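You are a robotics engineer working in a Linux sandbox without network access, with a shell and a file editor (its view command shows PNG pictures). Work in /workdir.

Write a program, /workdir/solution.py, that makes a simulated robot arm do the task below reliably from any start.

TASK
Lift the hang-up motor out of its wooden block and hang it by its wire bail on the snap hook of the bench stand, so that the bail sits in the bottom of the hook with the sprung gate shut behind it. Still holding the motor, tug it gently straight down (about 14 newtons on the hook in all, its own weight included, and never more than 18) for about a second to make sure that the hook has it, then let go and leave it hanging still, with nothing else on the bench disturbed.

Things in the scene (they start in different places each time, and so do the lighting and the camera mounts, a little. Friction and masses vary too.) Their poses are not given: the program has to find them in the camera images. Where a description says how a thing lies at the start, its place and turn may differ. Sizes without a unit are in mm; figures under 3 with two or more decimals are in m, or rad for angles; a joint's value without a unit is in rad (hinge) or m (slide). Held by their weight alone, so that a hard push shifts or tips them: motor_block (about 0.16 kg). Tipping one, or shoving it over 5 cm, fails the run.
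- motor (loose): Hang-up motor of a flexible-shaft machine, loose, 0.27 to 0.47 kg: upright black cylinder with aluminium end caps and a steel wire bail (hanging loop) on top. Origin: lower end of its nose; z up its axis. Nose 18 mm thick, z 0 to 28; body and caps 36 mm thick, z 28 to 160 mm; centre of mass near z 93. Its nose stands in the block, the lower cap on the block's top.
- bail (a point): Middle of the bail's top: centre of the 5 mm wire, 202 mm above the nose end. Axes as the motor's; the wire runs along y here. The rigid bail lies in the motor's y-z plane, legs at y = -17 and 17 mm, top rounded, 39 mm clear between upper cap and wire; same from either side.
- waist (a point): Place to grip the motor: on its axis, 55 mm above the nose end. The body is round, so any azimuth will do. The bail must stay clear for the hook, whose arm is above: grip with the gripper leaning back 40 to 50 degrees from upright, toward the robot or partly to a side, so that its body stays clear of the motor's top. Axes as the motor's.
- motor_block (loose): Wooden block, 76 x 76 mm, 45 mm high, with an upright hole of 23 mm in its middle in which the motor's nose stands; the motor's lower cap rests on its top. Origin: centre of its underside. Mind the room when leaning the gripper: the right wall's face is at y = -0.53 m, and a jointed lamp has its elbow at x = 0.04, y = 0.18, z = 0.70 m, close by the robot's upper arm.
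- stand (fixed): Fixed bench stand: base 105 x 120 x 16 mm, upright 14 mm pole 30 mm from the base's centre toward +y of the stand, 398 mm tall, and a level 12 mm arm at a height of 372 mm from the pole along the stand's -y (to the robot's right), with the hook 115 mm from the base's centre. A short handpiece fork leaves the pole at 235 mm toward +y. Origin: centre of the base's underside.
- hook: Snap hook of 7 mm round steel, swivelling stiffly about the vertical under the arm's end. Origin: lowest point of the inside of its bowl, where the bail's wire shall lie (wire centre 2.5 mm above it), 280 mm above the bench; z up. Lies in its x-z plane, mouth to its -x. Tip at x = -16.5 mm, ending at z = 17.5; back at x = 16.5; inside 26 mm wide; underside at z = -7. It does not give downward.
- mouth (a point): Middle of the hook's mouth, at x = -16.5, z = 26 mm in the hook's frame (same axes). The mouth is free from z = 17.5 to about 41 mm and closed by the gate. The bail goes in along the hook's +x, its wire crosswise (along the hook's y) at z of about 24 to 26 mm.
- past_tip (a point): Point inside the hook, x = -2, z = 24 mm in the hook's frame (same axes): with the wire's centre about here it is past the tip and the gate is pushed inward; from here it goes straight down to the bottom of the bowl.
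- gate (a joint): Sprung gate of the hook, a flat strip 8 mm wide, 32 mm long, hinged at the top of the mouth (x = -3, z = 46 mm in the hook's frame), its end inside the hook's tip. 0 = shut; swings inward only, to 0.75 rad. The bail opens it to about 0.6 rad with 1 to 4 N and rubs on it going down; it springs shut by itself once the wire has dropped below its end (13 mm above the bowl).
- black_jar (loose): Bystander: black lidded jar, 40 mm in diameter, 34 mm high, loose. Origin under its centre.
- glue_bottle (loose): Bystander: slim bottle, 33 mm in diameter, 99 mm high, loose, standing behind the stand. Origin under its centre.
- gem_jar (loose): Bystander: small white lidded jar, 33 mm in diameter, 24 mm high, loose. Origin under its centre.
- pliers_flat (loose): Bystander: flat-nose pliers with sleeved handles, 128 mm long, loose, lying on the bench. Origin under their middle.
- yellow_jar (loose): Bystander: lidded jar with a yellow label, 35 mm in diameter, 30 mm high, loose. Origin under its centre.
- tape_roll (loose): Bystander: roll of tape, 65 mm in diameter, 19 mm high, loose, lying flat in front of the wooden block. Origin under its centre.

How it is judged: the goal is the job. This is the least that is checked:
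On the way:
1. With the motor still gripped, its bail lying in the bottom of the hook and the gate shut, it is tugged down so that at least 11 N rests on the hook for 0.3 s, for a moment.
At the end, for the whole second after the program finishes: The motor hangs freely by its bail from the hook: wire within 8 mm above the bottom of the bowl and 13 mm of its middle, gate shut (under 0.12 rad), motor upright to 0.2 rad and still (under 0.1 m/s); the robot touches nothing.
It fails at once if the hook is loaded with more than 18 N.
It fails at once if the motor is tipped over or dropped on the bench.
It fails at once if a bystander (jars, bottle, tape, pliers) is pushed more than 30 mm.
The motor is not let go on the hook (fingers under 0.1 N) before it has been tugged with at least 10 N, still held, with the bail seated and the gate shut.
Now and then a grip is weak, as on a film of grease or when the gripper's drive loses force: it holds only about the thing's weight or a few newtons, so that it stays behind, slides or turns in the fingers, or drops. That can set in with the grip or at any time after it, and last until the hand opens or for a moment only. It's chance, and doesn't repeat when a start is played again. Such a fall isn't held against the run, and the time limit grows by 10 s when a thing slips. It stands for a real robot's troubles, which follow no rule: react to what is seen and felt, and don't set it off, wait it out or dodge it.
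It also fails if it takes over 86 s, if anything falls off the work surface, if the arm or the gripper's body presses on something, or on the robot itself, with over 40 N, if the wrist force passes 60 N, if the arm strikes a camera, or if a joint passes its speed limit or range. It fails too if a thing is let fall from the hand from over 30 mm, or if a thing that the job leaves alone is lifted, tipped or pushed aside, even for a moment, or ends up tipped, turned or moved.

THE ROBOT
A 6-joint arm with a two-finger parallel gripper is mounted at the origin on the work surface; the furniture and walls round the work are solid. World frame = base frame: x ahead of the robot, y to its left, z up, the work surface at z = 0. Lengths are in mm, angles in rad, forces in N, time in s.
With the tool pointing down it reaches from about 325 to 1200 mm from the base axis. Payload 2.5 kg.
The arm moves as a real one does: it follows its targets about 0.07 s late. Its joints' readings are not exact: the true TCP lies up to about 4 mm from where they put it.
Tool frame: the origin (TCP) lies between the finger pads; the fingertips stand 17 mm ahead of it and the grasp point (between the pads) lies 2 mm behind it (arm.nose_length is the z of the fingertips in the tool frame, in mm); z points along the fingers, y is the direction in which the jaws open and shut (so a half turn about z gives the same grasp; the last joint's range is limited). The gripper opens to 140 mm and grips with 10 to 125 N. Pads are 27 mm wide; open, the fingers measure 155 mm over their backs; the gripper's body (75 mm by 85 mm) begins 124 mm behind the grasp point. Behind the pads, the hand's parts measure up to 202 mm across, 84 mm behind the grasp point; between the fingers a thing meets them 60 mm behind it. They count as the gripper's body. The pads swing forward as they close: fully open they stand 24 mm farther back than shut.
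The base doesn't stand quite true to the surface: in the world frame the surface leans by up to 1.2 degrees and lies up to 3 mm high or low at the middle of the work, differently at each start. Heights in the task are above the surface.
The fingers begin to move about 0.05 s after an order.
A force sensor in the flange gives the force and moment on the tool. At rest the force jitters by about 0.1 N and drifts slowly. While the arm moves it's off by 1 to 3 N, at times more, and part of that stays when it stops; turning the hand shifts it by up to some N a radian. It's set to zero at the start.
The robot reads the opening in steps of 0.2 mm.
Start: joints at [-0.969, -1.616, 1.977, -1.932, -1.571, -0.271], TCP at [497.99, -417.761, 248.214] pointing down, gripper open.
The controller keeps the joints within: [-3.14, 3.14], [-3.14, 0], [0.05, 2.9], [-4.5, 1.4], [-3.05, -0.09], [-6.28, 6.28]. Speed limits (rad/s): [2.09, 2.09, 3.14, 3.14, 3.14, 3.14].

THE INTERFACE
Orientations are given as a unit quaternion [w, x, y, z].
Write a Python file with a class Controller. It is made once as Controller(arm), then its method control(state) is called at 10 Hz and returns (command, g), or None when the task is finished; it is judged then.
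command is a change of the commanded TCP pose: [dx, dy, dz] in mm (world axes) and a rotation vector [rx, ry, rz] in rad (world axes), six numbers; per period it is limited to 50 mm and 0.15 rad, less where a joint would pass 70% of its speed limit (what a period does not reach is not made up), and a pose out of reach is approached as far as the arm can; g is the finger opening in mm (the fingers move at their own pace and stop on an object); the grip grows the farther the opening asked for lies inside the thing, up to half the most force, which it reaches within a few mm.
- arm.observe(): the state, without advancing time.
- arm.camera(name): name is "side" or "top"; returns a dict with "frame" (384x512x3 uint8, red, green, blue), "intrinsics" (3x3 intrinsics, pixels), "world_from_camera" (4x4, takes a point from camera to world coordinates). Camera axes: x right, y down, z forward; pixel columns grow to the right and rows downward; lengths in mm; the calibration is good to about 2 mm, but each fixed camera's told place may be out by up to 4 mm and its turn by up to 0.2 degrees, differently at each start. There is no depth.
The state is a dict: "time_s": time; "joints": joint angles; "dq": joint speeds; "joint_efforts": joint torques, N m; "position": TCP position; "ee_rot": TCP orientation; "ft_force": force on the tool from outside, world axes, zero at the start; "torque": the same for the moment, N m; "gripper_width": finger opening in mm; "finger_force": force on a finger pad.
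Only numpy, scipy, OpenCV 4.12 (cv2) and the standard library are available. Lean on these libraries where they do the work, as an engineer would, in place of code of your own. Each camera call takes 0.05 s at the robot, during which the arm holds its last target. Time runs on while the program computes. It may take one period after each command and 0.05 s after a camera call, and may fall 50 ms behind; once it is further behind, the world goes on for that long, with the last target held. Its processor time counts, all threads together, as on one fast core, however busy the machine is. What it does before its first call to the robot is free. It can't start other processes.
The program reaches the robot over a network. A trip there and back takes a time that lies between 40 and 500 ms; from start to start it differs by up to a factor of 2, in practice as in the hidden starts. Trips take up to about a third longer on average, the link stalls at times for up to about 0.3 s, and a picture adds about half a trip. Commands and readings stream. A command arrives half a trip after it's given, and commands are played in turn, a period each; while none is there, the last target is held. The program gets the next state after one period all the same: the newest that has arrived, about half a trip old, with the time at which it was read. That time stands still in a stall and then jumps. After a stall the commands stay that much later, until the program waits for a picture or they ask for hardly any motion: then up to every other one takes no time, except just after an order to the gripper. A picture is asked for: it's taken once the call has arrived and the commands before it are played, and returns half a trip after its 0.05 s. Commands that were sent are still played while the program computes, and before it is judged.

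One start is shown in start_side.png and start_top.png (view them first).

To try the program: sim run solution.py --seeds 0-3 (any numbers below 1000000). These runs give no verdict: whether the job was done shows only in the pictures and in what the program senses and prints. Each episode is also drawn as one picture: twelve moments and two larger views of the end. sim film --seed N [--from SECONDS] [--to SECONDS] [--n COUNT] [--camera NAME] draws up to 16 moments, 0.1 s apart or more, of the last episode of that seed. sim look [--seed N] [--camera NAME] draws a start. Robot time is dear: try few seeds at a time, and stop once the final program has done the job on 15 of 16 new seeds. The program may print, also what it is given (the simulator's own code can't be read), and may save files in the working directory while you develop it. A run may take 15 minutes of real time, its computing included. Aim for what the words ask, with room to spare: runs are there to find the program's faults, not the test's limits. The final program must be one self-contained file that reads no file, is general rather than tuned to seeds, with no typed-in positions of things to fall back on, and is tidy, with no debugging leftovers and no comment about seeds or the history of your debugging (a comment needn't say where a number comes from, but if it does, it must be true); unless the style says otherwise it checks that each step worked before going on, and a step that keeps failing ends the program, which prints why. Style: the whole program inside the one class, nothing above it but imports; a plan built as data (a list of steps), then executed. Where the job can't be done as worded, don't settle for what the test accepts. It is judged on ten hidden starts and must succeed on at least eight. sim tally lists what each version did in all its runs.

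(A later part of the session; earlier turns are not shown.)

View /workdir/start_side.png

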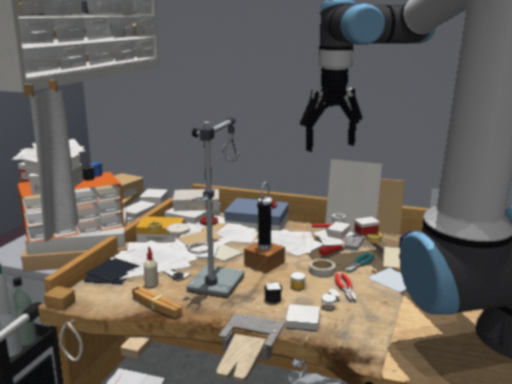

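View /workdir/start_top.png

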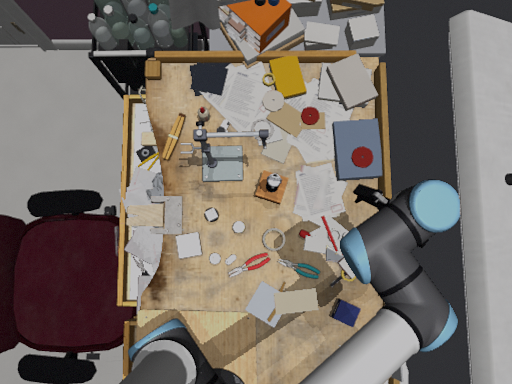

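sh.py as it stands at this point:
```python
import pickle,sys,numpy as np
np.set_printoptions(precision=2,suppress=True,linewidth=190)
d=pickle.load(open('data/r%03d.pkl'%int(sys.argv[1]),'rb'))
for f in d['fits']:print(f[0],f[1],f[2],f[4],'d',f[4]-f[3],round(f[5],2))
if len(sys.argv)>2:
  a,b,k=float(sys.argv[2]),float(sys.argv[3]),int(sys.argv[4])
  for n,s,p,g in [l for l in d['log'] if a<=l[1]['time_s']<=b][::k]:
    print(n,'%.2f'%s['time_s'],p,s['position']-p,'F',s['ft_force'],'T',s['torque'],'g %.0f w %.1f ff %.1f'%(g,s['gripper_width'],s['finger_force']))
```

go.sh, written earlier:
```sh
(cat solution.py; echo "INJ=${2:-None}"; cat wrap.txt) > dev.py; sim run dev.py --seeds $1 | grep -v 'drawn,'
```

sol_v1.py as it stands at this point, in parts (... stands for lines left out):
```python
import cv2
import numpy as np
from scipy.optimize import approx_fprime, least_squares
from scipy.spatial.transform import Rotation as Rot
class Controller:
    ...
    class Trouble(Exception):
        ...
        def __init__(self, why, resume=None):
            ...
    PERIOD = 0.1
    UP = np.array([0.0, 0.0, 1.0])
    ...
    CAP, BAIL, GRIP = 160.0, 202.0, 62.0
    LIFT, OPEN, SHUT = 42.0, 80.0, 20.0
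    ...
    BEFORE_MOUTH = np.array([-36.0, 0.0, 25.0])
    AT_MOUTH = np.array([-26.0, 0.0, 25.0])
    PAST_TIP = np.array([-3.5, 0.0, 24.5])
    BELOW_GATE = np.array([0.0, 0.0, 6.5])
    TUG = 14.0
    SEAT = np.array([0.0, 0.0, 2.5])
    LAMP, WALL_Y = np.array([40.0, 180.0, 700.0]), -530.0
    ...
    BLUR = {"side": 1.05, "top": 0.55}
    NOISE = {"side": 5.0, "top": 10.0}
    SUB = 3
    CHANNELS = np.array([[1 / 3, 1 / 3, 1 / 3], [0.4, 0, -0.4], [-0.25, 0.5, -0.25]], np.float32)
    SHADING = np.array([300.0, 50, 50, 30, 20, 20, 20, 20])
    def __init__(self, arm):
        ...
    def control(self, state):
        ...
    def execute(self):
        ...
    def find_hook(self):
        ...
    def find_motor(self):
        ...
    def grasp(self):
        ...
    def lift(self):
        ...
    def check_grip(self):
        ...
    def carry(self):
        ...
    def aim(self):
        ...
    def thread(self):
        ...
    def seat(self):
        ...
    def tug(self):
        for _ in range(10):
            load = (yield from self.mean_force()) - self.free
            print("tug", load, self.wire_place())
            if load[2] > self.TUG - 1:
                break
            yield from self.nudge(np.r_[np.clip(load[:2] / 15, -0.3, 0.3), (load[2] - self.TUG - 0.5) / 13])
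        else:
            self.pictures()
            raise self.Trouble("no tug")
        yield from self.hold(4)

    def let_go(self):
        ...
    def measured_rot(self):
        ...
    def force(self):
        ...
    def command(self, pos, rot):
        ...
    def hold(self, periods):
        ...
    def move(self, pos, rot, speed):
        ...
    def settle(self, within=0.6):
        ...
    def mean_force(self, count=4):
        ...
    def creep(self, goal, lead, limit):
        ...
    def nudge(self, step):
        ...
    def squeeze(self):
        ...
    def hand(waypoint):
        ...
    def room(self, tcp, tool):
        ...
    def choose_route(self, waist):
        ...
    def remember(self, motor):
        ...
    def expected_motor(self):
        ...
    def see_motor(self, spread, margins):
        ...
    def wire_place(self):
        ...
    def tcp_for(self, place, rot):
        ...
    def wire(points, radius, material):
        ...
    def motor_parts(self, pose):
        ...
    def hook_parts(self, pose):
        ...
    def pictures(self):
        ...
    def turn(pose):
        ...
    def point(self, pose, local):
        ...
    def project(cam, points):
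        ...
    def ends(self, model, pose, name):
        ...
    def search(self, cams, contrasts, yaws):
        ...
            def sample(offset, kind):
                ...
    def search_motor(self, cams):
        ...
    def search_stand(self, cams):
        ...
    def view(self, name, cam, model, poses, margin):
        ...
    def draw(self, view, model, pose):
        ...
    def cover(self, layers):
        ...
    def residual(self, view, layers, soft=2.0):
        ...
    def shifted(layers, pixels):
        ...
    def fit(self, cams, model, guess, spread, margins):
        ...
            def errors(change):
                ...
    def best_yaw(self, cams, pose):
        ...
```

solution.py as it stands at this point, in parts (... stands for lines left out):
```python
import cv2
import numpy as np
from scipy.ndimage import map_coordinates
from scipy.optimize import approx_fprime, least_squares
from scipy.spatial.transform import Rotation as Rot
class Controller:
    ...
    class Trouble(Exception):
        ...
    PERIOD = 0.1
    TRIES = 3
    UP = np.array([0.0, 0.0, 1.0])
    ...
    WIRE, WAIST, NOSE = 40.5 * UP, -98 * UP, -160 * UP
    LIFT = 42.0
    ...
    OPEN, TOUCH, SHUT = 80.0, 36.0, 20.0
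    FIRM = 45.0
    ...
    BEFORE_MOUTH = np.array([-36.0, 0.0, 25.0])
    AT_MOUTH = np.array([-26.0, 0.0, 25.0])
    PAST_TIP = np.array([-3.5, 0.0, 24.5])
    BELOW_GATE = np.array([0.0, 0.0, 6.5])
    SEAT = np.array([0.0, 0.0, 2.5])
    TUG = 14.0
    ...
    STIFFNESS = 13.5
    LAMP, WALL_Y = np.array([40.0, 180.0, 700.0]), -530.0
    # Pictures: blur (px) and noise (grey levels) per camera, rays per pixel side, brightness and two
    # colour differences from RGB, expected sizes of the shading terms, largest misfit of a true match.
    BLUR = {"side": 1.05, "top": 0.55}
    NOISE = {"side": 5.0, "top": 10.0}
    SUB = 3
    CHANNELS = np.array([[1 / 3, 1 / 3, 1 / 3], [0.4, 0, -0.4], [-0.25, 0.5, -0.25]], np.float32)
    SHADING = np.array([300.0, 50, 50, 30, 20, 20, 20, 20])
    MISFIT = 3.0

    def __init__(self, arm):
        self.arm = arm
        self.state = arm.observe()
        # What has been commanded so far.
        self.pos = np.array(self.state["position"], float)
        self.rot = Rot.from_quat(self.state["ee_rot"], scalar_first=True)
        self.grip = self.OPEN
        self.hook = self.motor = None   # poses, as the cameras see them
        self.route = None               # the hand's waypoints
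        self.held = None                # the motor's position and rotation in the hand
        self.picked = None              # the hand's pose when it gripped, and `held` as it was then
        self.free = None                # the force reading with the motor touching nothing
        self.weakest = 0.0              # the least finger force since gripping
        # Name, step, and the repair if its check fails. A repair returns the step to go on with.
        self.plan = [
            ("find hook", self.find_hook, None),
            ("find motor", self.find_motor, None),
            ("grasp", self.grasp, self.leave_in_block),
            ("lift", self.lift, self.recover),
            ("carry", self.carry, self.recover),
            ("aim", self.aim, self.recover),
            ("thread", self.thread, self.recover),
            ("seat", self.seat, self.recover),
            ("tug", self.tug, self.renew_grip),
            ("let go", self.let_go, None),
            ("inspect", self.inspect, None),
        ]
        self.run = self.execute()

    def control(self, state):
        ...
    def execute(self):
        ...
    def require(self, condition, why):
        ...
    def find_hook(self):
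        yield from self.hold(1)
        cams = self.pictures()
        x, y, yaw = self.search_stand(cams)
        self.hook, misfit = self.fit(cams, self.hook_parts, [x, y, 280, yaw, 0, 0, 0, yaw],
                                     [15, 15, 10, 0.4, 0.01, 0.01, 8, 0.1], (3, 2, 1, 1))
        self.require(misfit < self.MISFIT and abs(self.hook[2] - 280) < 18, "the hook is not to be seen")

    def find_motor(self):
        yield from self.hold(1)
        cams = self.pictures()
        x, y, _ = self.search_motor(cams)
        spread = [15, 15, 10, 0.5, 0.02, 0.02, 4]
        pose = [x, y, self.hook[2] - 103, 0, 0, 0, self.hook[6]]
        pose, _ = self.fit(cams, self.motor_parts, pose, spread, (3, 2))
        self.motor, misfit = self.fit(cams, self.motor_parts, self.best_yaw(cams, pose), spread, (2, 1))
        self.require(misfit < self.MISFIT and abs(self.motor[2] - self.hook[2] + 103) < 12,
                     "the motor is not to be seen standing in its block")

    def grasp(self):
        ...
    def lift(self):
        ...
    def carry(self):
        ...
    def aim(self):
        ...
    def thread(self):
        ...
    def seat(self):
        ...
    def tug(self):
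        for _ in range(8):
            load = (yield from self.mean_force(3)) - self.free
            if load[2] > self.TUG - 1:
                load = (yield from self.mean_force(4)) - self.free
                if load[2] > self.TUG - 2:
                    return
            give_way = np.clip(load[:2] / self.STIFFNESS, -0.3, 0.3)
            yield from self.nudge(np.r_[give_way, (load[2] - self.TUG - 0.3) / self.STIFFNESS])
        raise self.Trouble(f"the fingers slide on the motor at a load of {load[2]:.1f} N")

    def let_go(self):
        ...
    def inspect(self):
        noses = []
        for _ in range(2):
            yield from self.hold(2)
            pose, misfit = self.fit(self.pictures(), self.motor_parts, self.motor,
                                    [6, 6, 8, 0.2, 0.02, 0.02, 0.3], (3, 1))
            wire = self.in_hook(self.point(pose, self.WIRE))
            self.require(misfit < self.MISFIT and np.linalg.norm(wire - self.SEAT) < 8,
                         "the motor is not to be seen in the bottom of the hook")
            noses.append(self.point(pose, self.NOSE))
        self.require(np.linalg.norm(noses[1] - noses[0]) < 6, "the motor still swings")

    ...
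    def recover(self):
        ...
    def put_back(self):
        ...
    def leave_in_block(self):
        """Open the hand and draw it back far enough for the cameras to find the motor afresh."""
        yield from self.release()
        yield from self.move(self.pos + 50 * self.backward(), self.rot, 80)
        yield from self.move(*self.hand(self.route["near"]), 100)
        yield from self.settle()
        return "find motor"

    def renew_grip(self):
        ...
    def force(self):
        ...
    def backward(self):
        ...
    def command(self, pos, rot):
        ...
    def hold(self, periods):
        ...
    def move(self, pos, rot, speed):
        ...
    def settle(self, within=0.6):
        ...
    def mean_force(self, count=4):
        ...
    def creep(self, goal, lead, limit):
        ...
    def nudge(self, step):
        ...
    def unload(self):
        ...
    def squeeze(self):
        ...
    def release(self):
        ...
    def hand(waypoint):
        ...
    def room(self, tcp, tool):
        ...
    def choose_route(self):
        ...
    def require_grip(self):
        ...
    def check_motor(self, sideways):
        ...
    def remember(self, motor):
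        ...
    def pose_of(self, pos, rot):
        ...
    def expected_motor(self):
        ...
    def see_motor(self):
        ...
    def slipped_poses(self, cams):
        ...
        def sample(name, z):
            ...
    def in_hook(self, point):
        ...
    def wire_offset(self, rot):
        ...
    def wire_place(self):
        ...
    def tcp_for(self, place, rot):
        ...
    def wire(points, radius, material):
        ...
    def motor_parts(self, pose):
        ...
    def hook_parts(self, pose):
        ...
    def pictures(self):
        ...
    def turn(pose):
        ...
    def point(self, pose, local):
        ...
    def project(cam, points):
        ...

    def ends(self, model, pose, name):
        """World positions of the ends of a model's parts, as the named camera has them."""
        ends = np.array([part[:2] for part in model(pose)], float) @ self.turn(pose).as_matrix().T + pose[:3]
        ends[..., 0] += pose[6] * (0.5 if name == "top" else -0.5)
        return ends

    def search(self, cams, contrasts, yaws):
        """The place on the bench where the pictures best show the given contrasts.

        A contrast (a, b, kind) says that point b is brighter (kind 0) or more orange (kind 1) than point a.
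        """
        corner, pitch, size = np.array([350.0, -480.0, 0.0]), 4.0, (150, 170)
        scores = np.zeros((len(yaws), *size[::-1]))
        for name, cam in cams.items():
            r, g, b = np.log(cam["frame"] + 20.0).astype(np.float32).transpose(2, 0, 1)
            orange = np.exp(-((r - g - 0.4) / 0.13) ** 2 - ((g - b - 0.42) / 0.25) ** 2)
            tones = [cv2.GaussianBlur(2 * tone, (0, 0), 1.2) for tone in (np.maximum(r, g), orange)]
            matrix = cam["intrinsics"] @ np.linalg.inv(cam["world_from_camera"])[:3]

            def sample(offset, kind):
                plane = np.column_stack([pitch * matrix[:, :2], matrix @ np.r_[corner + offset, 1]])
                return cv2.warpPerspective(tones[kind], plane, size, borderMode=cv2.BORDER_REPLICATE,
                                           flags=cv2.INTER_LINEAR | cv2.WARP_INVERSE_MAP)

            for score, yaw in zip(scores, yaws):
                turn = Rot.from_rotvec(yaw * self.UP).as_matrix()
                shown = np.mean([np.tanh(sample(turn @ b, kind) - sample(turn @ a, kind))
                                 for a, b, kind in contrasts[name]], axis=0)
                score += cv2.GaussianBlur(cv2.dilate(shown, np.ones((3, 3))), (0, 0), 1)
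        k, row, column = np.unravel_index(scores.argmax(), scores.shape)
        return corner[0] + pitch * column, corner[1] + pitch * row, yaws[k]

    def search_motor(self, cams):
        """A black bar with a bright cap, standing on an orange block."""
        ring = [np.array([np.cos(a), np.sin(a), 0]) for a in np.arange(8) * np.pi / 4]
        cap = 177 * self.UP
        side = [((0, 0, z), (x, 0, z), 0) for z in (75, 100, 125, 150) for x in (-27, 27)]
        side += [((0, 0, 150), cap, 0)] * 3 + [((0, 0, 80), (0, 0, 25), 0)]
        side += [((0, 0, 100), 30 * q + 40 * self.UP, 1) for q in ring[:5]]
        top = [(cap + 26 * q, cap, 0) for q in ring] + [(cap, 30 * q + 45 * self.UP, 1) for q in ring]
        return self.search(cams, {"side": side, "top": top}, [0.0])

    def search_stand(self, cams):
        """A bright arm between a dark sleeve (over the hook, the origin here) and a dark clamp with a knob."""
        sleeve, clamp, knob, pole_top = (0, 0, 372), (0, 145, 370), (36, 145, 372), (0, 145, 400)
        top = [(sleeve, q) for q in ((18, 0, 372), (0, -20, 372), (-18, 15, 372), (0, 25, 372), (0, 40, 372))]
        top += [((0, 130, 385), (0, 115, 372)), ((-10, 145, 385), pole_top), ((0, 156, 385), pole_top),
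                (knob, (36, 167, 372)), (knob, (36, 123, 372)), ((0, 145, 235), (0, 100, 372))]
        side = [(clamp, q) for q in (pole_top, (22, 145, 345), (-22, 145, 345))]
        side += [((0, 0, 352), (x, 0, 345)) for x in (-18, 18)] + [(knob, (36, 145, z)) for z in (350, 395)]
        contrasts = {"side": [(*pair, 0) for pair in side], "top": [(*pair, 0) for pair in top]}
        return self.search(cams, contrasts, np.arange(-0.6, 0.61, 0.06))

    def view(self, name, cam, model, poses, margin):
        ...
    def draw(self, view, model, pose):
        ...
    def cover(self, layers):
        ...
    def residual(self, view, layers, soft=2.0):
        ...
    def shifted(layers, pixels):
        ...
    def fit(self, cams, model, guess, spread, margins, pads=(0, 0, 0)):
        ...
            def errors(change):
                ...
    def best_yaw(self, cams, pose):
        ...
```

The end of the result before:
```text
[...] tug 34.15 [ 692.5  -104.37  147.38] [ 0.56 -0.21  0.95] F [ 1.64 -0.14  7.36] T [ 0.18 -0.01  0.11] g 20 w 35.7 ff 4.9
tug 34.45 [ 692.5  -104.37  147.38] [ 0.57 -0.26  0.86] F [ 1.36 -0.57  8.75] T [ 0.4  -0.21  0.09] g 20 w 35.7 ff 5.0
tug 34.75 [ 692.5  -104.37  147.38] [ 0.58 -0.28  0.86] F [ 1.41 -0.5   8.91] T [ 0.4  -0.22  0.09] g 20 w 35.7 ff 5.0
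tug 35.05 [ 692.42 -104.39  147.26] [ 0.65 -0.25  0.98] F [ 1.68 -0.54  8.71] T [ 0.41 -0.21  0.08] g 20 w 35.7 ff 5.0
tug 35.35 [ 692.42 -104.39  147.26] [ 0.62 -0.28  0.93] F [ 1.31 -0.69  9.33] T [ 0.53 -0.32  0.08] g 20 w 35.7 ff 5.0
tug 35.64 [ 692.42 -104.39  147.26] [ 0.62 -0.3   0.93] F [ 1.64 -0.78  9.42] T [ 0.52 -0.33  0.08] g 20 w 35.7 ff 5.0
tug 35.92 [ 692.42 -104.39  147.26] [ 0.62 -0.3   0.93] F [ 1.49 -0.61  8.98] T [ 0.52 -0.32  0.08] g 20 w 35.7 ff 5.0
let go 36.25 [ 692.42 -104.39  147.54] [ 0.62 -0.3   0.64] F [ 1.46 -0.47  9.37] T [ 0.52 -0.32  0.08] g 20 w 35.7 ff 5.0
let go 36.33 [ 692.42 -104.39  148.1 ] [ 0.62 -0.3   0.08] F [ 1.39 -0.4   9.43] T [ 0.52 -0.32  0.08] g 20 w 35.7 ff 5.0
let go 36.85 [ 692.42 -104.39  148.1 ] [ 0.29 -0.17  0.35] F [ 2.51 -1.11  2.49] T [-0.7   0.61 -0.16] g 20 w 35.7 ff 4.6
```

```bash
cd /workdir; python3 - <<'E'
s=open('solution.py').read()
def rep(a,b):
    global s
    assert s.count(a)==1,a
    s=s.replace(a,b)
rep("x, y, yaw = self.search_stand(cams)","x, y, yaw, gap = self.search_stand(cams)")
rep("[x, y, 280, yaw, 0, 0, 0, yaw]","[x, y, 280, yaw, 0, 0, gap, yaw]")
rep("x, y, _ = self.search_motor(cams)","x, y, _, _ = self.search_motor(cams)")
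rep('''    def search(self, cams, contrasts, yaws):
        """The place on the bench where the pictures best show the given contrasts.''','''    def search(self, cams, contrasts, yaws, gaps):
        """The x, y, yaw and gap at which the pictures best show the given contrasts.''')
rep('''        scores = np.zeros((len(yaws), *size[::-1]))
''','''        scores = np.zeros((len(yaws), len(gaps), *size[::-1]), np.float32)
''')
rep('''                score += cv2.GaussianBlur(cv2.dilate(shown, np.ones((3, 3))), (0, 0), 1)
        k, row, column = np.unravel_index(scores.argmax(), scores.shape)
        return corner[0] + pitch * column, corner[1] + pitch * row, yaws[k]''','''                shown = cv2.GaussianBlur(cv2.dilate(shown, np.ones((3, 3))), (0, 0), 1)
                score += [np.roll(shown, -round(self.GAP_SHARE[name] * gap / pitch), axis=1) for gap in gaps]
        i, j, row, column = np.unravel_index(scores.argmax(), scores.shape)
        return corner[0] + pitch * column, corner[1] + pitch * row, yaws[i], gaps[j]''')
rep('''"top": top}, [0.0])''','''"top": top}, [0.0], [self.hook[6]])''')
rep("np.arange(-0.6, 0.61, 0.06))","np.arange(-0.6, 0.61, 0.06), [0, -8, 8, -16, 16])")
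rep('''pose[6] * (0.5 if name == "top" else -0.5)''','''pose[6] * self.GAP_SHARE[name]''')
rep('''    MISFIT = 3.0
''','''    MISFIT = 3.0
    GAP_SHARE = {"side": -0.5, "top": 0.5}
''')
rep('''22 * self.UP, 1.5)
            yield from self.settle(2.5)
            if self.force()[2] - self.free[2] < 2:
                yield from self.creep(home + offset + 2 * self.UP, 2.5)''','''22 * self.UP, 2.0)
            yield from self.settle(2.5)
            if self.force()[2] - self.free[2] < 2:
                yield from self.move(home + offset + 10 * self.UP, rot, 25)
                yield from self.creep(home + offset + 2 * self.UP, 3.0)''')
rep("for _ in range(8):\n            load","for _ in range(10):\n            load")
rep("np.linalg.norm(wire - self.SEAT) < 8,","np.linalg.norm(wire[:2]) < 10 and abs(wire[2] - self.SEAT[2]) < 5,")
open('solution.py','w').write(s)
E
cat > t7.py <<'E'
import pickle,glob,numpy as np,time
from solution import Controller as C
np.set_printoptions(precision=2,suppress=True,linewidth=170)
for f in sorted(glob.glob('data/r*.pkl')):
    d=pickle.load(open(f,'rb'));c=C.__new__(C);cams=d['pics'][0][2];h=d['fits'][0][4];m=[q for q in d['fits'] if q[0]=='find motor'][1][4];c.hook=h
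    t=time.time();print(f,np.array(c.search_stand(cams))-h[[0,1,7,6]],np.array(c.search_motor(cams)[:2])-m[:2],round(time.time()-t,2))
E
export OMP_NUM_THREADS=1 OPENBLAS_NUM_THREADS=1; python3 t7.py
sh go.sh 13 "('carry',14,35.95,3)"; sh go.sh 14 "('tug',0,35.87,999)";  sh go.sh 15 "('thread',45,35.88,999)"
```

```text
data/r000.pkl [-5.11 -0.46  0.01 -4.22] [-5.08  2.84] 0.25
data/r001.pkl [-5.85  0.03  0.02  0.83] [-2.75  9.93] 0.29
data/r002.pkl [1.26 2.32 0.05 0.67] [-4.23  2.24] 0.29
data/r003.pkl [-5.86  0.69  0.01 -3.53] [0.4  5.15] 0.27
data/r004.pkl [ 0.38 -2.23  0.05 -0.97] [-2.22 -0.59] 0.27
data/r005.pkl [-0.4  -0.41  0.06  0.74] [-3.76  8.49] 0.27
data/r006.pkl [-3.74 -3.97 -0.01 -2.02] [-2.13  4.26] 0.25
data/r007.pkl [-0.25 -1.53  0.03  0.22] [-3.04  4.63] 0.27
data/r008.pkl [-0.39 -3.89  0.03 -1.68] [-3.73 -2.55] 0.27
data/r009.pkl [ 3.   -0.34  0.06  0.44] [-7.04  6.88] 0.29
data/r010.pkl [-0.36 -2.05  0.06  4.63] [-4.52  7.5 ] 0.28
data/r011.pkl [-1.72  1.5   0.05  2.24] [-3.11  5.72] 0.29
seed 13: stopped at 19.26 s: the arm or the gripper's body pressed on something with over 40 N (arm upper on magnifier_lamp_c1) (19.26 s, 2.88 s of it while the program computed)
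  peaks (forces smoothed over 0.04 s; joint_speed as a share of its limit): {'wrist_N': 6.01, 'joint_speed': 0.31}
  printed:
    data/r012.pkl
    11.1 s, lift: the grip is weak.
    inject 14.2333
    14.8 s, carry: the grip is weak.
1 run
seed 14: ran (43.91 s, 3.61 s of it while the program computed)
  peaks (forces smoothed over 0.04 s; joint_speed as a share of its limit): {'wrist_N': 9.62, 'joint_speed': 0.33}
  printed:
    data/r013.pkl
    inject 33.1
    tug [-0.65  0.36 13.14] [ 0.33 -0.29  0.91]
    The motor has been tugged and hangs still on the hook.
    ['find hook 0.0', 'find motor 0.6', 'grasp 2.5', 'lift 9.1', 'carry 11.6', 'aim 14.5', 'thread 17.3', 'seat 24.5', 'tug 33.1', 'let go 36.6', 'inspect 40.3']
1 run
seed 15: ran (45.94 s, 7.41 s of it while the program computed)
  peaks (forces smoothed over 0.04 s; joint_speed as a share of its limit): {'wrist_N': 16.21, 'joint_speed': 0.32}
  printed:
    data/r014.pkl
    inject 22.1417
    22.4 s, thread: the grip is weak.
    40.0 s, find motor: the motor is not to be seen standing in its block.
    41.9 s, find motor: the motor is not to be seen standing in its block.
    43.6 s, find motor: the motor is not to be seen standing in its block.
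    Giving up: 'find motor' keeps failing.
    ['find hook 0.0', 'find motor 0.6', 'grasp 2.7', 'lift 9.2', 'carry 12.0', 'aim 14.9', 'thread 17.6', 'Rthread 22.4', 'find motor 39.3', 'find motor 40.0', 'find motor 41.9']
1 run
```

```bash
cd /workdir; python3 sh.py 12 9.5 20 2| cut -c1-150; python3 sh.py 14 21.5 40 3| cut -c1-150; python3 - <<'E'
import pickle,numpy as np
np.set_printoptions(precision=2,suppress=True)
print(pickle.load(open('/workdir/data/r012.pkl','rb'))['route'])
E
ls -t pics | head -4; sim film --seed 13 --from 9 --to 19.3 --n 12; sim film --seed 15 --from 21 --to 39 --n 12
```

```text
find hook 0 hook_parts [ 684.   -100.82  279.58    0.3     0.02    0.01    3.73    0.23] d [ 2.    3.18 -0.42  0.06  0.02  0.01 -4.27 -0.01] 0.59
find motor 1 motor_parts [ 585.93 -144.09  178.17   -0.42    0.02    0.01    3.78] d [-0.07 -4.09  1.6  -0.42  0.02  0.01  0.05] 1.43
find motor 1 motor_parts [ 585.84 -143.99  178.24   -0.45    0.02    0.01    4.51] d [-0.09  0.1   0.07  0.07  0.   -0.    0.73] 0.73
Rlift 2 motor_parts [ 586.6  -141.91  215.91   -0.41   -0.01    0.01    3.74] d [ 0.76  2.08 -2.91  0.04 -0.03  0.    0.01] 1.15
Rcarry 3 motor_parts [ 649.91 -112.51  171.32    0.25   -0.03   -0.      3.83] d [ 0.11  1.28  7.24 -0.09 -0.02 -0.    0.1 ] 1.51
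grasp 9.55 [ 584.99 -142.41   80.26] [ 0.14 -0.11  0.21] F [-0.36 -5.79  1.18] T [-0.36  0.75  0.48] g 20 w 33.3 ff 61.5
lift 9.75 [ 584.99 -142.41   81.68] [ 0.15 -0.11 -1.21] F [-0.25 -6.08  1.52] T [-0.38  0.73  0.46] g 20 w 33.3 ff 61.5
lift 9.89 [ 584.99 -142.41   85.74] [ 0.14 -0.11 -5.28] F [-0.35 -6.23  1.44] T [-0.38  0.73  0.46] g 20 w 33.3 ff 61.5
lift 10.15 [ 584.99 -142.41   91.9 ] [ -0.13   0.07 -10.97] F [ 1.44 -6.05 -6.63] T [-1.96  1.43  0.15] g 20 w 33.3 ff 61.1
lift 10.33 [ 584.99 -142.41   99.32] [ -0.19   0.13 -15.56] F [ 0.94 -5.71 -7.15] T [-1.93  1.41  0.13] g 20 w 33.3 ff 61.1
lift 10.55 [ 584.99 -142.41  107.  ] [ -0.18   0.13 -17.28] F [ 1.33 -5.97 -6.04] T [-1.95  1.4   0.14] g 20 w 33.3 ff 61.1
lift 10.73 [ 584.99 -142.41  113.91] [ -0.16   0.12 -17.69] F [ 1.69 -5.32 -6.83] T [-1.93  1.4   0.12] g 20 w 33.3 ff 61.1
lift 10.88 [ 584.99 -142.41  119.11] [ -0.17   0.11 -17.13] F [ 1.79 -5.45 -6.76] T [-1.93  1.38  0.14] g 20 w 33.3 ff 61.1
Rlift 11.12 [ 584.99 -142.41  120.84] [ -0.15   0.1  -10.19] F [ 1.41 -5.85 -6.62] T [-1.9   1.38  0.13] g 20 w 34.6 ff 27.2
Rlift 11.34 [ 584.99 -142.41  120.84] [-0.14  0.09 -3.49] F [ 1.96 -5.94 -6.72] T [-1.94  1.38  0.13] g 20 w 32.9 ff 68.0
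carry 11.55 [ 586.55 -141.71  120.84] [-1.67 -0.65 -0.15] F [ 1.05 -5.91 -6.5 ] T [-1.93  1.38  0.12] g 20 w 32.9 ff 68.0
carry 13.01 [ 598.16 -136.53  120.84] [-13.34  -5.77  -0.2 ] F [ 1.42 -5.91 -6.61] T [-1.94  1.4   0.13] g 20 w 32.9 ff 68.0
carry 13.20 [ 616.94 -128.13  120.84] [-31.03 -13.49  -0.27] F [-0.76 -6.75 -5.97] T [-2.01  1.57  0.24] g 20 w 32.9 ff 68.0
carry 13.40 [ 635.72 -119.74  120.84] [-40.98 -17.85  -0.32] F [ 1.43 -6.75 -6.44] T [-2.12  1.25  0.2 ] g 20 w 32.9 ff 68.0
carry 13.51 [ 647.33 -114.55  120.84] [-45.83 -20.09  -0.33] F [ 0.3  -7.11 -6.64] T [-2.23  1.17  0.29] g 20 w 32.9 ff 68.0
carry 13.82 [ 648.9  -113.85  122.02] [-21.47 -10.37  -1.09] F [ 6.23 -6.74 -6.05] T [-2.4   0.11 -0.07] g 20 w 32.9 ff 68.0
carry 14.03 [ 648.9  -113.85  130.76] [-11.86  -5.28 -10.06] F [ 6.15 -7.09 -6.02] T [-2.46 -0.08  0.06] g 20 w 32.9 ff 68.0
carry 14.23 [ 648.9  -113.85  144.92] [ -0.91  -0.54 -24.2 ] F [ 6.4  -5.8  -6.66] T [-2.43 -0.37  0.03] g 20 w 32.9 ff 68.0
carry 14.43 [ 648.9  -113.85  159.07] [ -0.13   0.15 -36.21] F [ 6.4  -5.71 -7.14] T [-2.46 -0.31  0.16] g 20 w 32.9 ff 68.0
carry 14.62 [ 648.9  -113.85  167.82] [ -0.18   0.09 -35.67] F [ 6.75 -5.7  -7.46] T [-2.45 -0.31  0.15] g 20 w 32.9 ff 68.0
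Rcarry 14.82 [ 648.9  -113.85  169.  ] [ -0.07   0.03 -22.43] F [ 5.43 -5.71 -4.49] T [-2.01 -0.28  0.13] g 20 w 36.0 ff 0.5
Rcarry 15.02 [ 648.9  -113.85  169.  ] [ 0.   -0.04 -9.19] F [ 6.47 -6.38 -7.24] T [-2.63 -0.32  0.13] g 20 w 32.8 ff 40.3
Rcarry 15.22 [ 648.9  -113.85  169.  ] [-0.03 -0.03 -1.16] F [ 6.36 -5.7  -6.19] T [-2.35 -0.32  0.15] g 20 w 31.5 ff 63.3
Rcarry 16.95 [ 648.9  -113.85  171.8 ] [-0.12  0.03 -2.98] F [ 6.63 -5.53 -6.81] T [-2.42 -0.31  0.15] g 20 w 31.5 ff 63.3
Rcarry 17.14 [ 648.9  -113.85  179.55] [ -0.12   0.04 -10.69] F [ 6.24 -5.33 -7.22] T [-2.45 -0.32  0.16] g 20 w 31.5 ff 63.3
Rcarry 17.34 [ 648.9  -113.85  190.48] [ -0.16   0.06 -19.05] F [ 6.8  -5.4  -7.36] T [-2.47 -0.32  0.14] g 20 w 31.5 ff 63.3
Rcarry 17.55 [ 648.9  -113.85  202.09] [ -0.15   0.06 -22.75] F [ 6.08 -6.08 -6.68] T [-2.48 -0.31  0.14] g 20 w 31.5 ff 63.3
Rcarry 17.74 [ 648.9  -113.85  211.72] [ -0.13   0.04 -21.97] F [ 6.8  -6.72 -7.13] T [-2.44 -0.32  0.14] g 20 w 31.5 ff 63.3
Rcarry 17.94 [ 648.9  -113.85  217.15] [ -0.18   0.06 -19.01] F [ 5.5  -5.76 -7.53] T [-2.52 -0.29  0.17] g 20 w 31.5 ff 63.3
Rcarry 18.06 [ 647.33 -114.55  217.86] [  1.44   0.74 -13.45] F [ 6.37 -5.92 -5.74] T [-2.43 -0.31  0.14] g 20 w 31.5 ff 63.3
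find hook 0 hook_parts [ 703.91 -121.01  276.23    0.49    0.03   -0.      3.14    0.24] d [ 5.91  2.99 -3.77  0.25  0.03 -0.    3.14  0.  ] 0.7
find motor 1 motor_parts [ 572.95 -230.79  170.57   -0.34    0.02   -0.      2.83] d [ 2.95 -6.79 -2.66 -0.34  0.02 -0.   -0.31] 0.97
find motor 1 motor_parts [ 572.84 -230.74  170.7    -0.33    0.02   -0.      3.05] d [-0.11  0.05  0.13 -0.07 -0.   -0.    0.22] 0.77
lift 2 motor_parts [ 572.14 -228.91  212.06   -0.36    0.01   -0.01    3.1 ] d [-0.71  1.82 -0.64 -0.03 -0.01 -0.01 -0.03] 0.72
aim 3 motor_parts [ 672.46 -135.73  260.17    0.43    0.01   -0.      2.75] d [ 0.22  2.26 -0.02 -0.04 -0.01  0.   -0.38] 0.77
Rthread 4 motor_parts [ 692.18 -133.98  256.38    0.54    0.14   -0.03    2.47] d [ 0.89  9.83  5.32  0.11 -0.07  0.02 -0.67] 2.03
Rthread 4 motor_parts [ 693.76 -130.96  256.68    0.46    0.06   -0.01    2.71] d [-2.1  -5.3  -3.53  0.03  0.05 -0.01 -0.42] 1.03
find motor 5 motor_parts [ 495.35 -229.87  180.97   -0.22   -0.06   -0.02   10.69] d [-2.65  2.13  7.74 -0.22 -0.06 -0.02  7.56] 11.27
find motor 5 motor_parts [ 494.26 -224.69  186.92   -3.     -0.14   -0.05   12.28] d [-1.09  5.18  5.95  0.14 -0.08 -0.03  1.58] 6.91
find motor 6 motor_parts [ 495.04 -226.06  181.26    0.22   -0.07   -0.01    9.02] d [-2.96  1.94  8.03  0.22 -0.07 -0.01  5.88] 11.78
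find motor 6 motor_parts [ 495.05 -221.67  186.52   -2.98   -0.17   -0.04   12.6 ] d [ 0.01  4.38  5.26  0.16 -0.1  -0.03  3.58] 6.91
find motor 7 motor_parts [ 495.12 -226.18  181.24    0.16   -0.07   -0.01    9.15] d [-2.88  1.82  8.01  0.16 -0.07 -0.01  6.02] 11.79
find motor 7 motor_parts [ 495.08 -222.25  186.75   -2.98   -0.17   -0.04   12.42] d [-0.04  3.93  5.51  0.16 -0.1  -0.04  3.27] 6.9
thread 21.53 [ 694.19 -128.64  162.9 ] [-1.3  -0.54 -0.25] F [-5.19 -3.7  -3.23] T [-2.33  0.57  0.29] g 20 w 33.1 ff 61.5
thread 21.82 [ 694.97 -128.22  162.9 ] [-1.3  -0.54 -0.25] F [-5.52 -3.38 -2.85] T [-2.36  0.59  0.31] g 20 w 33.1 ff 61.5
thread 22.14 [ 695.91 -127.72  162.89] [-1.31 -0.53 -0.27] F [-5.91 -3.7  -3.16] T [-2.38  0.59  0.33] g 20 w 33.1 ff 61.5
Rthread 22.43 [ 696.54 -127.38  162.88] [-1.06 -0.39 -0.26] F [-4.74 -3.28 -2.25] T [-2.15  0.49  0.26] g 20 w 35.7 ff 4.5
Rthread 24.67 [ 696.54 -127.38  162.88] [-0.19  0.09 -0.24] F [-5.08 -2.39 -2.81] T [-2.22  0.5   0.21] g 20 w 35.9 ff 2.0
Rthread 24.96 [ 694.78 -128.32  162.85] [ 1.57  1.04 -0.22] F [-5.1  -2.25 -2.58] T [-2.22  0.48  0.21] g 20 w 35.9 ff 2.0
Rthread 25.26 [ 693.23 -129.15  162.83] [ 1.7   1.07 -0.18] F [-3.76 -1.84 -2.58] T [-2.14  0.41  0.02] g 20 w 35.9 ff 1.5
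Rthread 25.54 [ 691.79 -129.93  162.8 ] [ 1.71  1.05 -0.15] F [-3.4  -2.4  -2.54] T [-2.09  0.4   0.01] g 20 w 35.9 ff 1.5
Rthread 25.84 [ 690.23 -130.76  162.78] [ 1.71  1.04 -0.14] F [-3.98 -1.92 -2.8 ] T [-2.09  0.4   0.05] g 20 w 35.9 ff 1.5
Rthread 26.14 [ 688.68 -131.59  162.75] [ 1.72  1.03 -0.13] F [-3.08 -1.83 -2.13] T [-2.04  0.36 -0.03] g 20 w 35.9 ff 1.6
Rthread 26.44 [ 687.25 -132.36  162.73] [ 1.76  0.95 -0.03] F [-2.44 -2.11 -1.17] T [-1.87  0.23 -0.21] g 20 w 35.9 ff 2.6
Rthread 26.76 [ 685.79 -133.14  162.7 ] [1.77 0.93 0.02] F [-3.6  -2.29 -2.3 ] T [-2.18  0.5   0.13] g 20 w 35.9 ff 1.5
Rthread 27.05 [ 684.3  -133.94  162.68] [ 1.7   1.07 -0.18] F [-3.57 -2.06 -2.8 ] T [-2.2   0.48  0.09] g 20 w 35.9 ff 1.4
Rthread 27.37 [ 682.68 -134.81  162.65] [ 1.7   1.07 -0.19] F [-3.44 -2.17 -2.96] T [-2.25  0.46  0.05] g 20 w 35.9 ff 1.5
Rthread 27.66 [ 681.22 -135.59  162.63] [1.73 0.92 0.03] F [-4.01 -2.02  0.39] T [-1.58  0.28  0.05] g 20 w 35.9 ff 0.0
Rthread 27.96 [ 679.97 -136.26  162.6 ] [1.77 0.94 0.04] F [-3.79 -2.19  0.08] T [-1.56  0.27  0.03] g 20 w 35.9 ff 0.0
Rthread 28.26 [ 678.68 -136.94  162.58] [1.75 0.93 0.04] F [-3.56 -2.01  0.25] T [-1.55  0.26  0.04] g 20 w 35.9 ff 0.0
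Rthread 28.53 [ 678.05 -137.29  161.68] [1.26 0.67 0.91] F [-3.61 -2.38  0.23] T [-1.53  0.25  0.03] g 20 w 35.9 ff 0.0
Rthread 28.87 [ 678.05 -137.29  149.73] [ 0.03 -0.02 12.69] F [-4.01 -2.16  0.66] T [-1.54  0.26  0.04] g 20 w 35.9 ff 0.0
Rthread 29.17 [ 678.05 -137.29  131.48] [ 0.14 -0.07 22.81] F [-3.83 -3.08  3.18] T [-1.    0.1   0.03] g 20 w 35.9 ff 1.1
Rthread 29.45 [ 678.05 -137.29  119.53] [ 0.62 -0.28 18.77] F [-2.8  -3.09 11.63] T [ 0.9  -0.74 -0.2 ] g 20 w 35.9 ff 5.6
Rthread 29.75 [ 674.88 -140.06  118.63] [4.23 2.23 4.88] F [-1.78 -3.9  16.35] T [ 1.84 -1.46 -0.52] g 20 w 36.0 ff 7.9
Rthread 30.04 [ 659.31 -153.7   118.56] [19.13 15.12  1.34] F [-0.02 -2.63 15.4 ] T [ 1.62 -1.84 -0.8 ] g 20 w 36.0 ff 8.8
Rthread 30.37 [ 634.7  -175.27  118.45] [30.68 25.89  0.76] F [-1.96 -2.45  3.93] T [-0.86 -0.45 -0.38] g 20 w 36.0 ff 7.4
Rthread 30.67 [ 607.66 -198.97  118.34] [34.44 30.17  0.02] F [-3.68 -2.4  -1.59] T [-1.85  0.89  0.  ] g 20 w 35.9 ff 1.2
Rthread 30.97 [ 585.42 -218.46  118.24] [29.57 26.08 -0.08] F [-3.96 -1.49 -1.4 ] T [-1.56  1.39  0.11] g 20 w 35.9 ff 1.1
Rthread 31.27 [ 573.95 -228.51  118.19] [16.81 15.02 -0.16] F [-3.2   0.19 -2.09] T [-1.26  1.68  0.12] g 20 w 35.9 ff 1.6
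Rthread 31.53 [ 573.15 -229.21  115.07] [3.71 3.63 2.88] F [-2.96  0.12 -1.72] T [-1.05  1.84  0.13] g 20 w 35.9 ff 1.3
Rthread 31.82 [ 573.15 -229.21  109.18] [-0.13  0.15  8.18] F [-3.17  0.53 -0.49] T [-0.88  1.74  0.18] g 20 w 35.9 ff 1.4
Rthread 32.17 [ 573.15 -229.21  109.18] [-0.11  0.11  0.62] F [-3.15 -0.17 -1.31] T [-1.04  1.8   0.06] g 20 w 35.9 ff 0.9
Rthread 32.45 [ 573.15 -229.21  108.52] [-0.1   0.09  0.51] F [-3.07 -0.41 -1.44] T [-1.    1.78  0.08] g 20 w 35.9 ff 0.9
Rthread 32.77 [ 573.15 -229.21  106.92] [-0.08  0.07  2.  ] F [-3.27 -0.34 -0.98] T [-0.98  1.75  0.09] g 20 w 35.9 ff 0.9
Rthread 33.07 [ 573.15 -229.21  105.07] [-0.1   0.08  1.95] F [-3.22 -0.18 -0.93] T [-1.03  1.79  0.06] g 20 w 35.9 ff 0.9
Rthread 33.33 [ 573.15 -229.21  103.72] [-0.09  0.07  2.  ] F [-3.21 -0.39 -1.12] T [-1.03  1.77  0.06] g 20 w 35.9 ff 0.9
Rthread 33.67 [ 573.15 -229.21  101.96] [-0.09  0.08  2.  ] F [-3.41 -0.61 -0.59] T [-1.01  1.78  0.07] g 20 w 35.9 ff 0.9
Rthread 33.97 [ 573.15 -229.21  100.27] [-0.09  0.08  2.  ] F [-3.8  -0.65 -1.36] T [-1.01  1.77  0.08] g 20 w 35.9 ff 0.9
Rthread 34.26 [ 573.15 -229.21   98.75] [-0.09  0.09  2.  ] F [-4.11 -0.53 -0.46] T [-0.93  1.7   0.11] g 20 w 35.9 ff 0.9
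Rthread 34.55 [ 573.15 -229.21   98.18] [-0.08  0.13  1.05] F [-3.07  0.07 -0.88] T [-0.81  1.6   0.18] g 20 w 35.9 ff 1.0
Rthread 34.86 [ 573.15 -229.21   94.04] [-0.07  0.14  4.57] F [-2.66  0.07 -0.86] T [-0.78  1.59  0.18] g 20 w 35.9 ff 1.0
Rthread 35.14 [ 573.15 -229.21   86.18] [-0.02  0.08  9.34] F [-3.26 -0.13 -0.23] T [-0.74  1.5   0.19] g 20 w 35.9 ff 1.2
Rthread 35.42 [ 573.15 -229.21   85.18] [-0.02  0.13  2.31] F [-2.73  0.93 -0.15] T [-0.61  1.3   0.21] g 20 w 35.9 ff 1.4
Rthread 35.77 [ 573.15 -229.21   82.7 ] [0.03 0.11 3.  ] F [-2.19  1.07  1.06] T [-0.39  1.08  0.29] g 20 w 35.9 ff 1.6
Rthread 36.07 [ 573.15 -229.21   81.89] [0.05 0.11 1.1 ] F [-2.45  1.5   1.46] T [-0.33  0.91  0.28] g 33 w 35.9 ff 1.7
Rthread 36.20 [ 573.15 -229.21   81.89] [0.08 0.08 0.25] F [-2.64  1.63  1.83] T [-0.25  0.83  0.3 ] g 36 w 35.9 ff 1.8
Rthread 36.67 [ 573.15 -229.21   81.89] [0.07 0.12 0.06] F [-2.41  1.35  2.06] T [-0.2   0.87  0.36] g 40 w 35.9 ff 1.8
Rthread 36.96 [ 573.15 -229.21   81.89] [-0.02  0.05 -0.03] F [-3.25  0.25  0.62] T [-0.69  1.37  0.17] g 46 w 38.6 ff 0.2
Rthread 37.26 [ 573.15 -229.21   81.89] [-0.01  0.03 -0.02] F [-3.26  0.06  0.5 ] T [-0.76  1.41  0.12] g 66 w 42.1 ff 0.1
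Rthread 37.54 [ 573.15 -229.21   81.89] [-0.    0.02 -0.01] F [-3.42  0.46 -0.01] T [-0.71  1.54  0.23] g 80 w 59.2 ff 0.3
Rthread 37.85 [ 556.09 -238.53   81.89] [17.06  9.32  0.  ] F [-3.41 -0.33  0.87] T [-0.79  1.37  0.07] g 80 w 79.7 ff 0.0
Rthread 38.15 [ 531.44 -251.99   81.89] [36.52 20.03 -0.05] F [-2.66 -0.61  0.2 ] T [-0.78  1.36  0.06] g 80 w 80.0 ff 0.0
Rthread 38.47 [ 522.69 -256.78   84.8 ] [17.88  9.74 -2.92] F [-3.32  0.04  0.28] T [-0.83  1.4   0.06] g 80 w 80.0 ff 0.0
Rthread 38.76 [ 516.11 -260.37   87.71] [11.83  6.68 -5.71] F [-2.62  0.19 -0.24] T [-0.83  1.4   0.06] g 80 w 80.0 ff 0.0
Rthread 39.07 [ 516.11 -260.37   87.71] [0.99 0.28 0.12] F [-2.21 -0.03  0.35] T [-0.49  0.88  0.08] g 80 w 80.0 ff 0.0
find motor 39.37 [ 516.11 -260.37   87.71] [0.02 0.03 0.02] F [-3.17 -0.07  0.85] T [-0.53  0.9   0.07] g 80 w 80.0 ff 0.0
{'start': array([ 497.99, -417.76,  248.21,   -0.7 ,   -0.  ]), 'turned': array([ 604.99, -277.41,  150.  ,    0.9 ,    0.1 ]), 'near': array([ 544.58, -193.33,   95.26,    0.9 ,    0.5 ]), 'grasp': array([ 584.99, -142.41,   80.26,    0.9 ,    0.79]), 'lift': array([ 584.99, -142.41,  122.26,    0.9 ,    0.79]), 'under': array([ 649.71, -111.82,  122.26,    1.65,    0.79]), 'hang': array([ 649.71, -111.82,  166.07,    1.65,    0.79]), 'inside': array([ 680.78, -102.29,  165.57,    1.65,    0.79])}
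film_25_15.png
film_24_14.png
film_23_13.png
film_22_12.png
picture: /workdir/pics/part_1_13.png
picture: /workdir/pics/part_2_15.png
```

View /workdir/pics/part_1_13.png

View /workdir/pics/part_2_15.png

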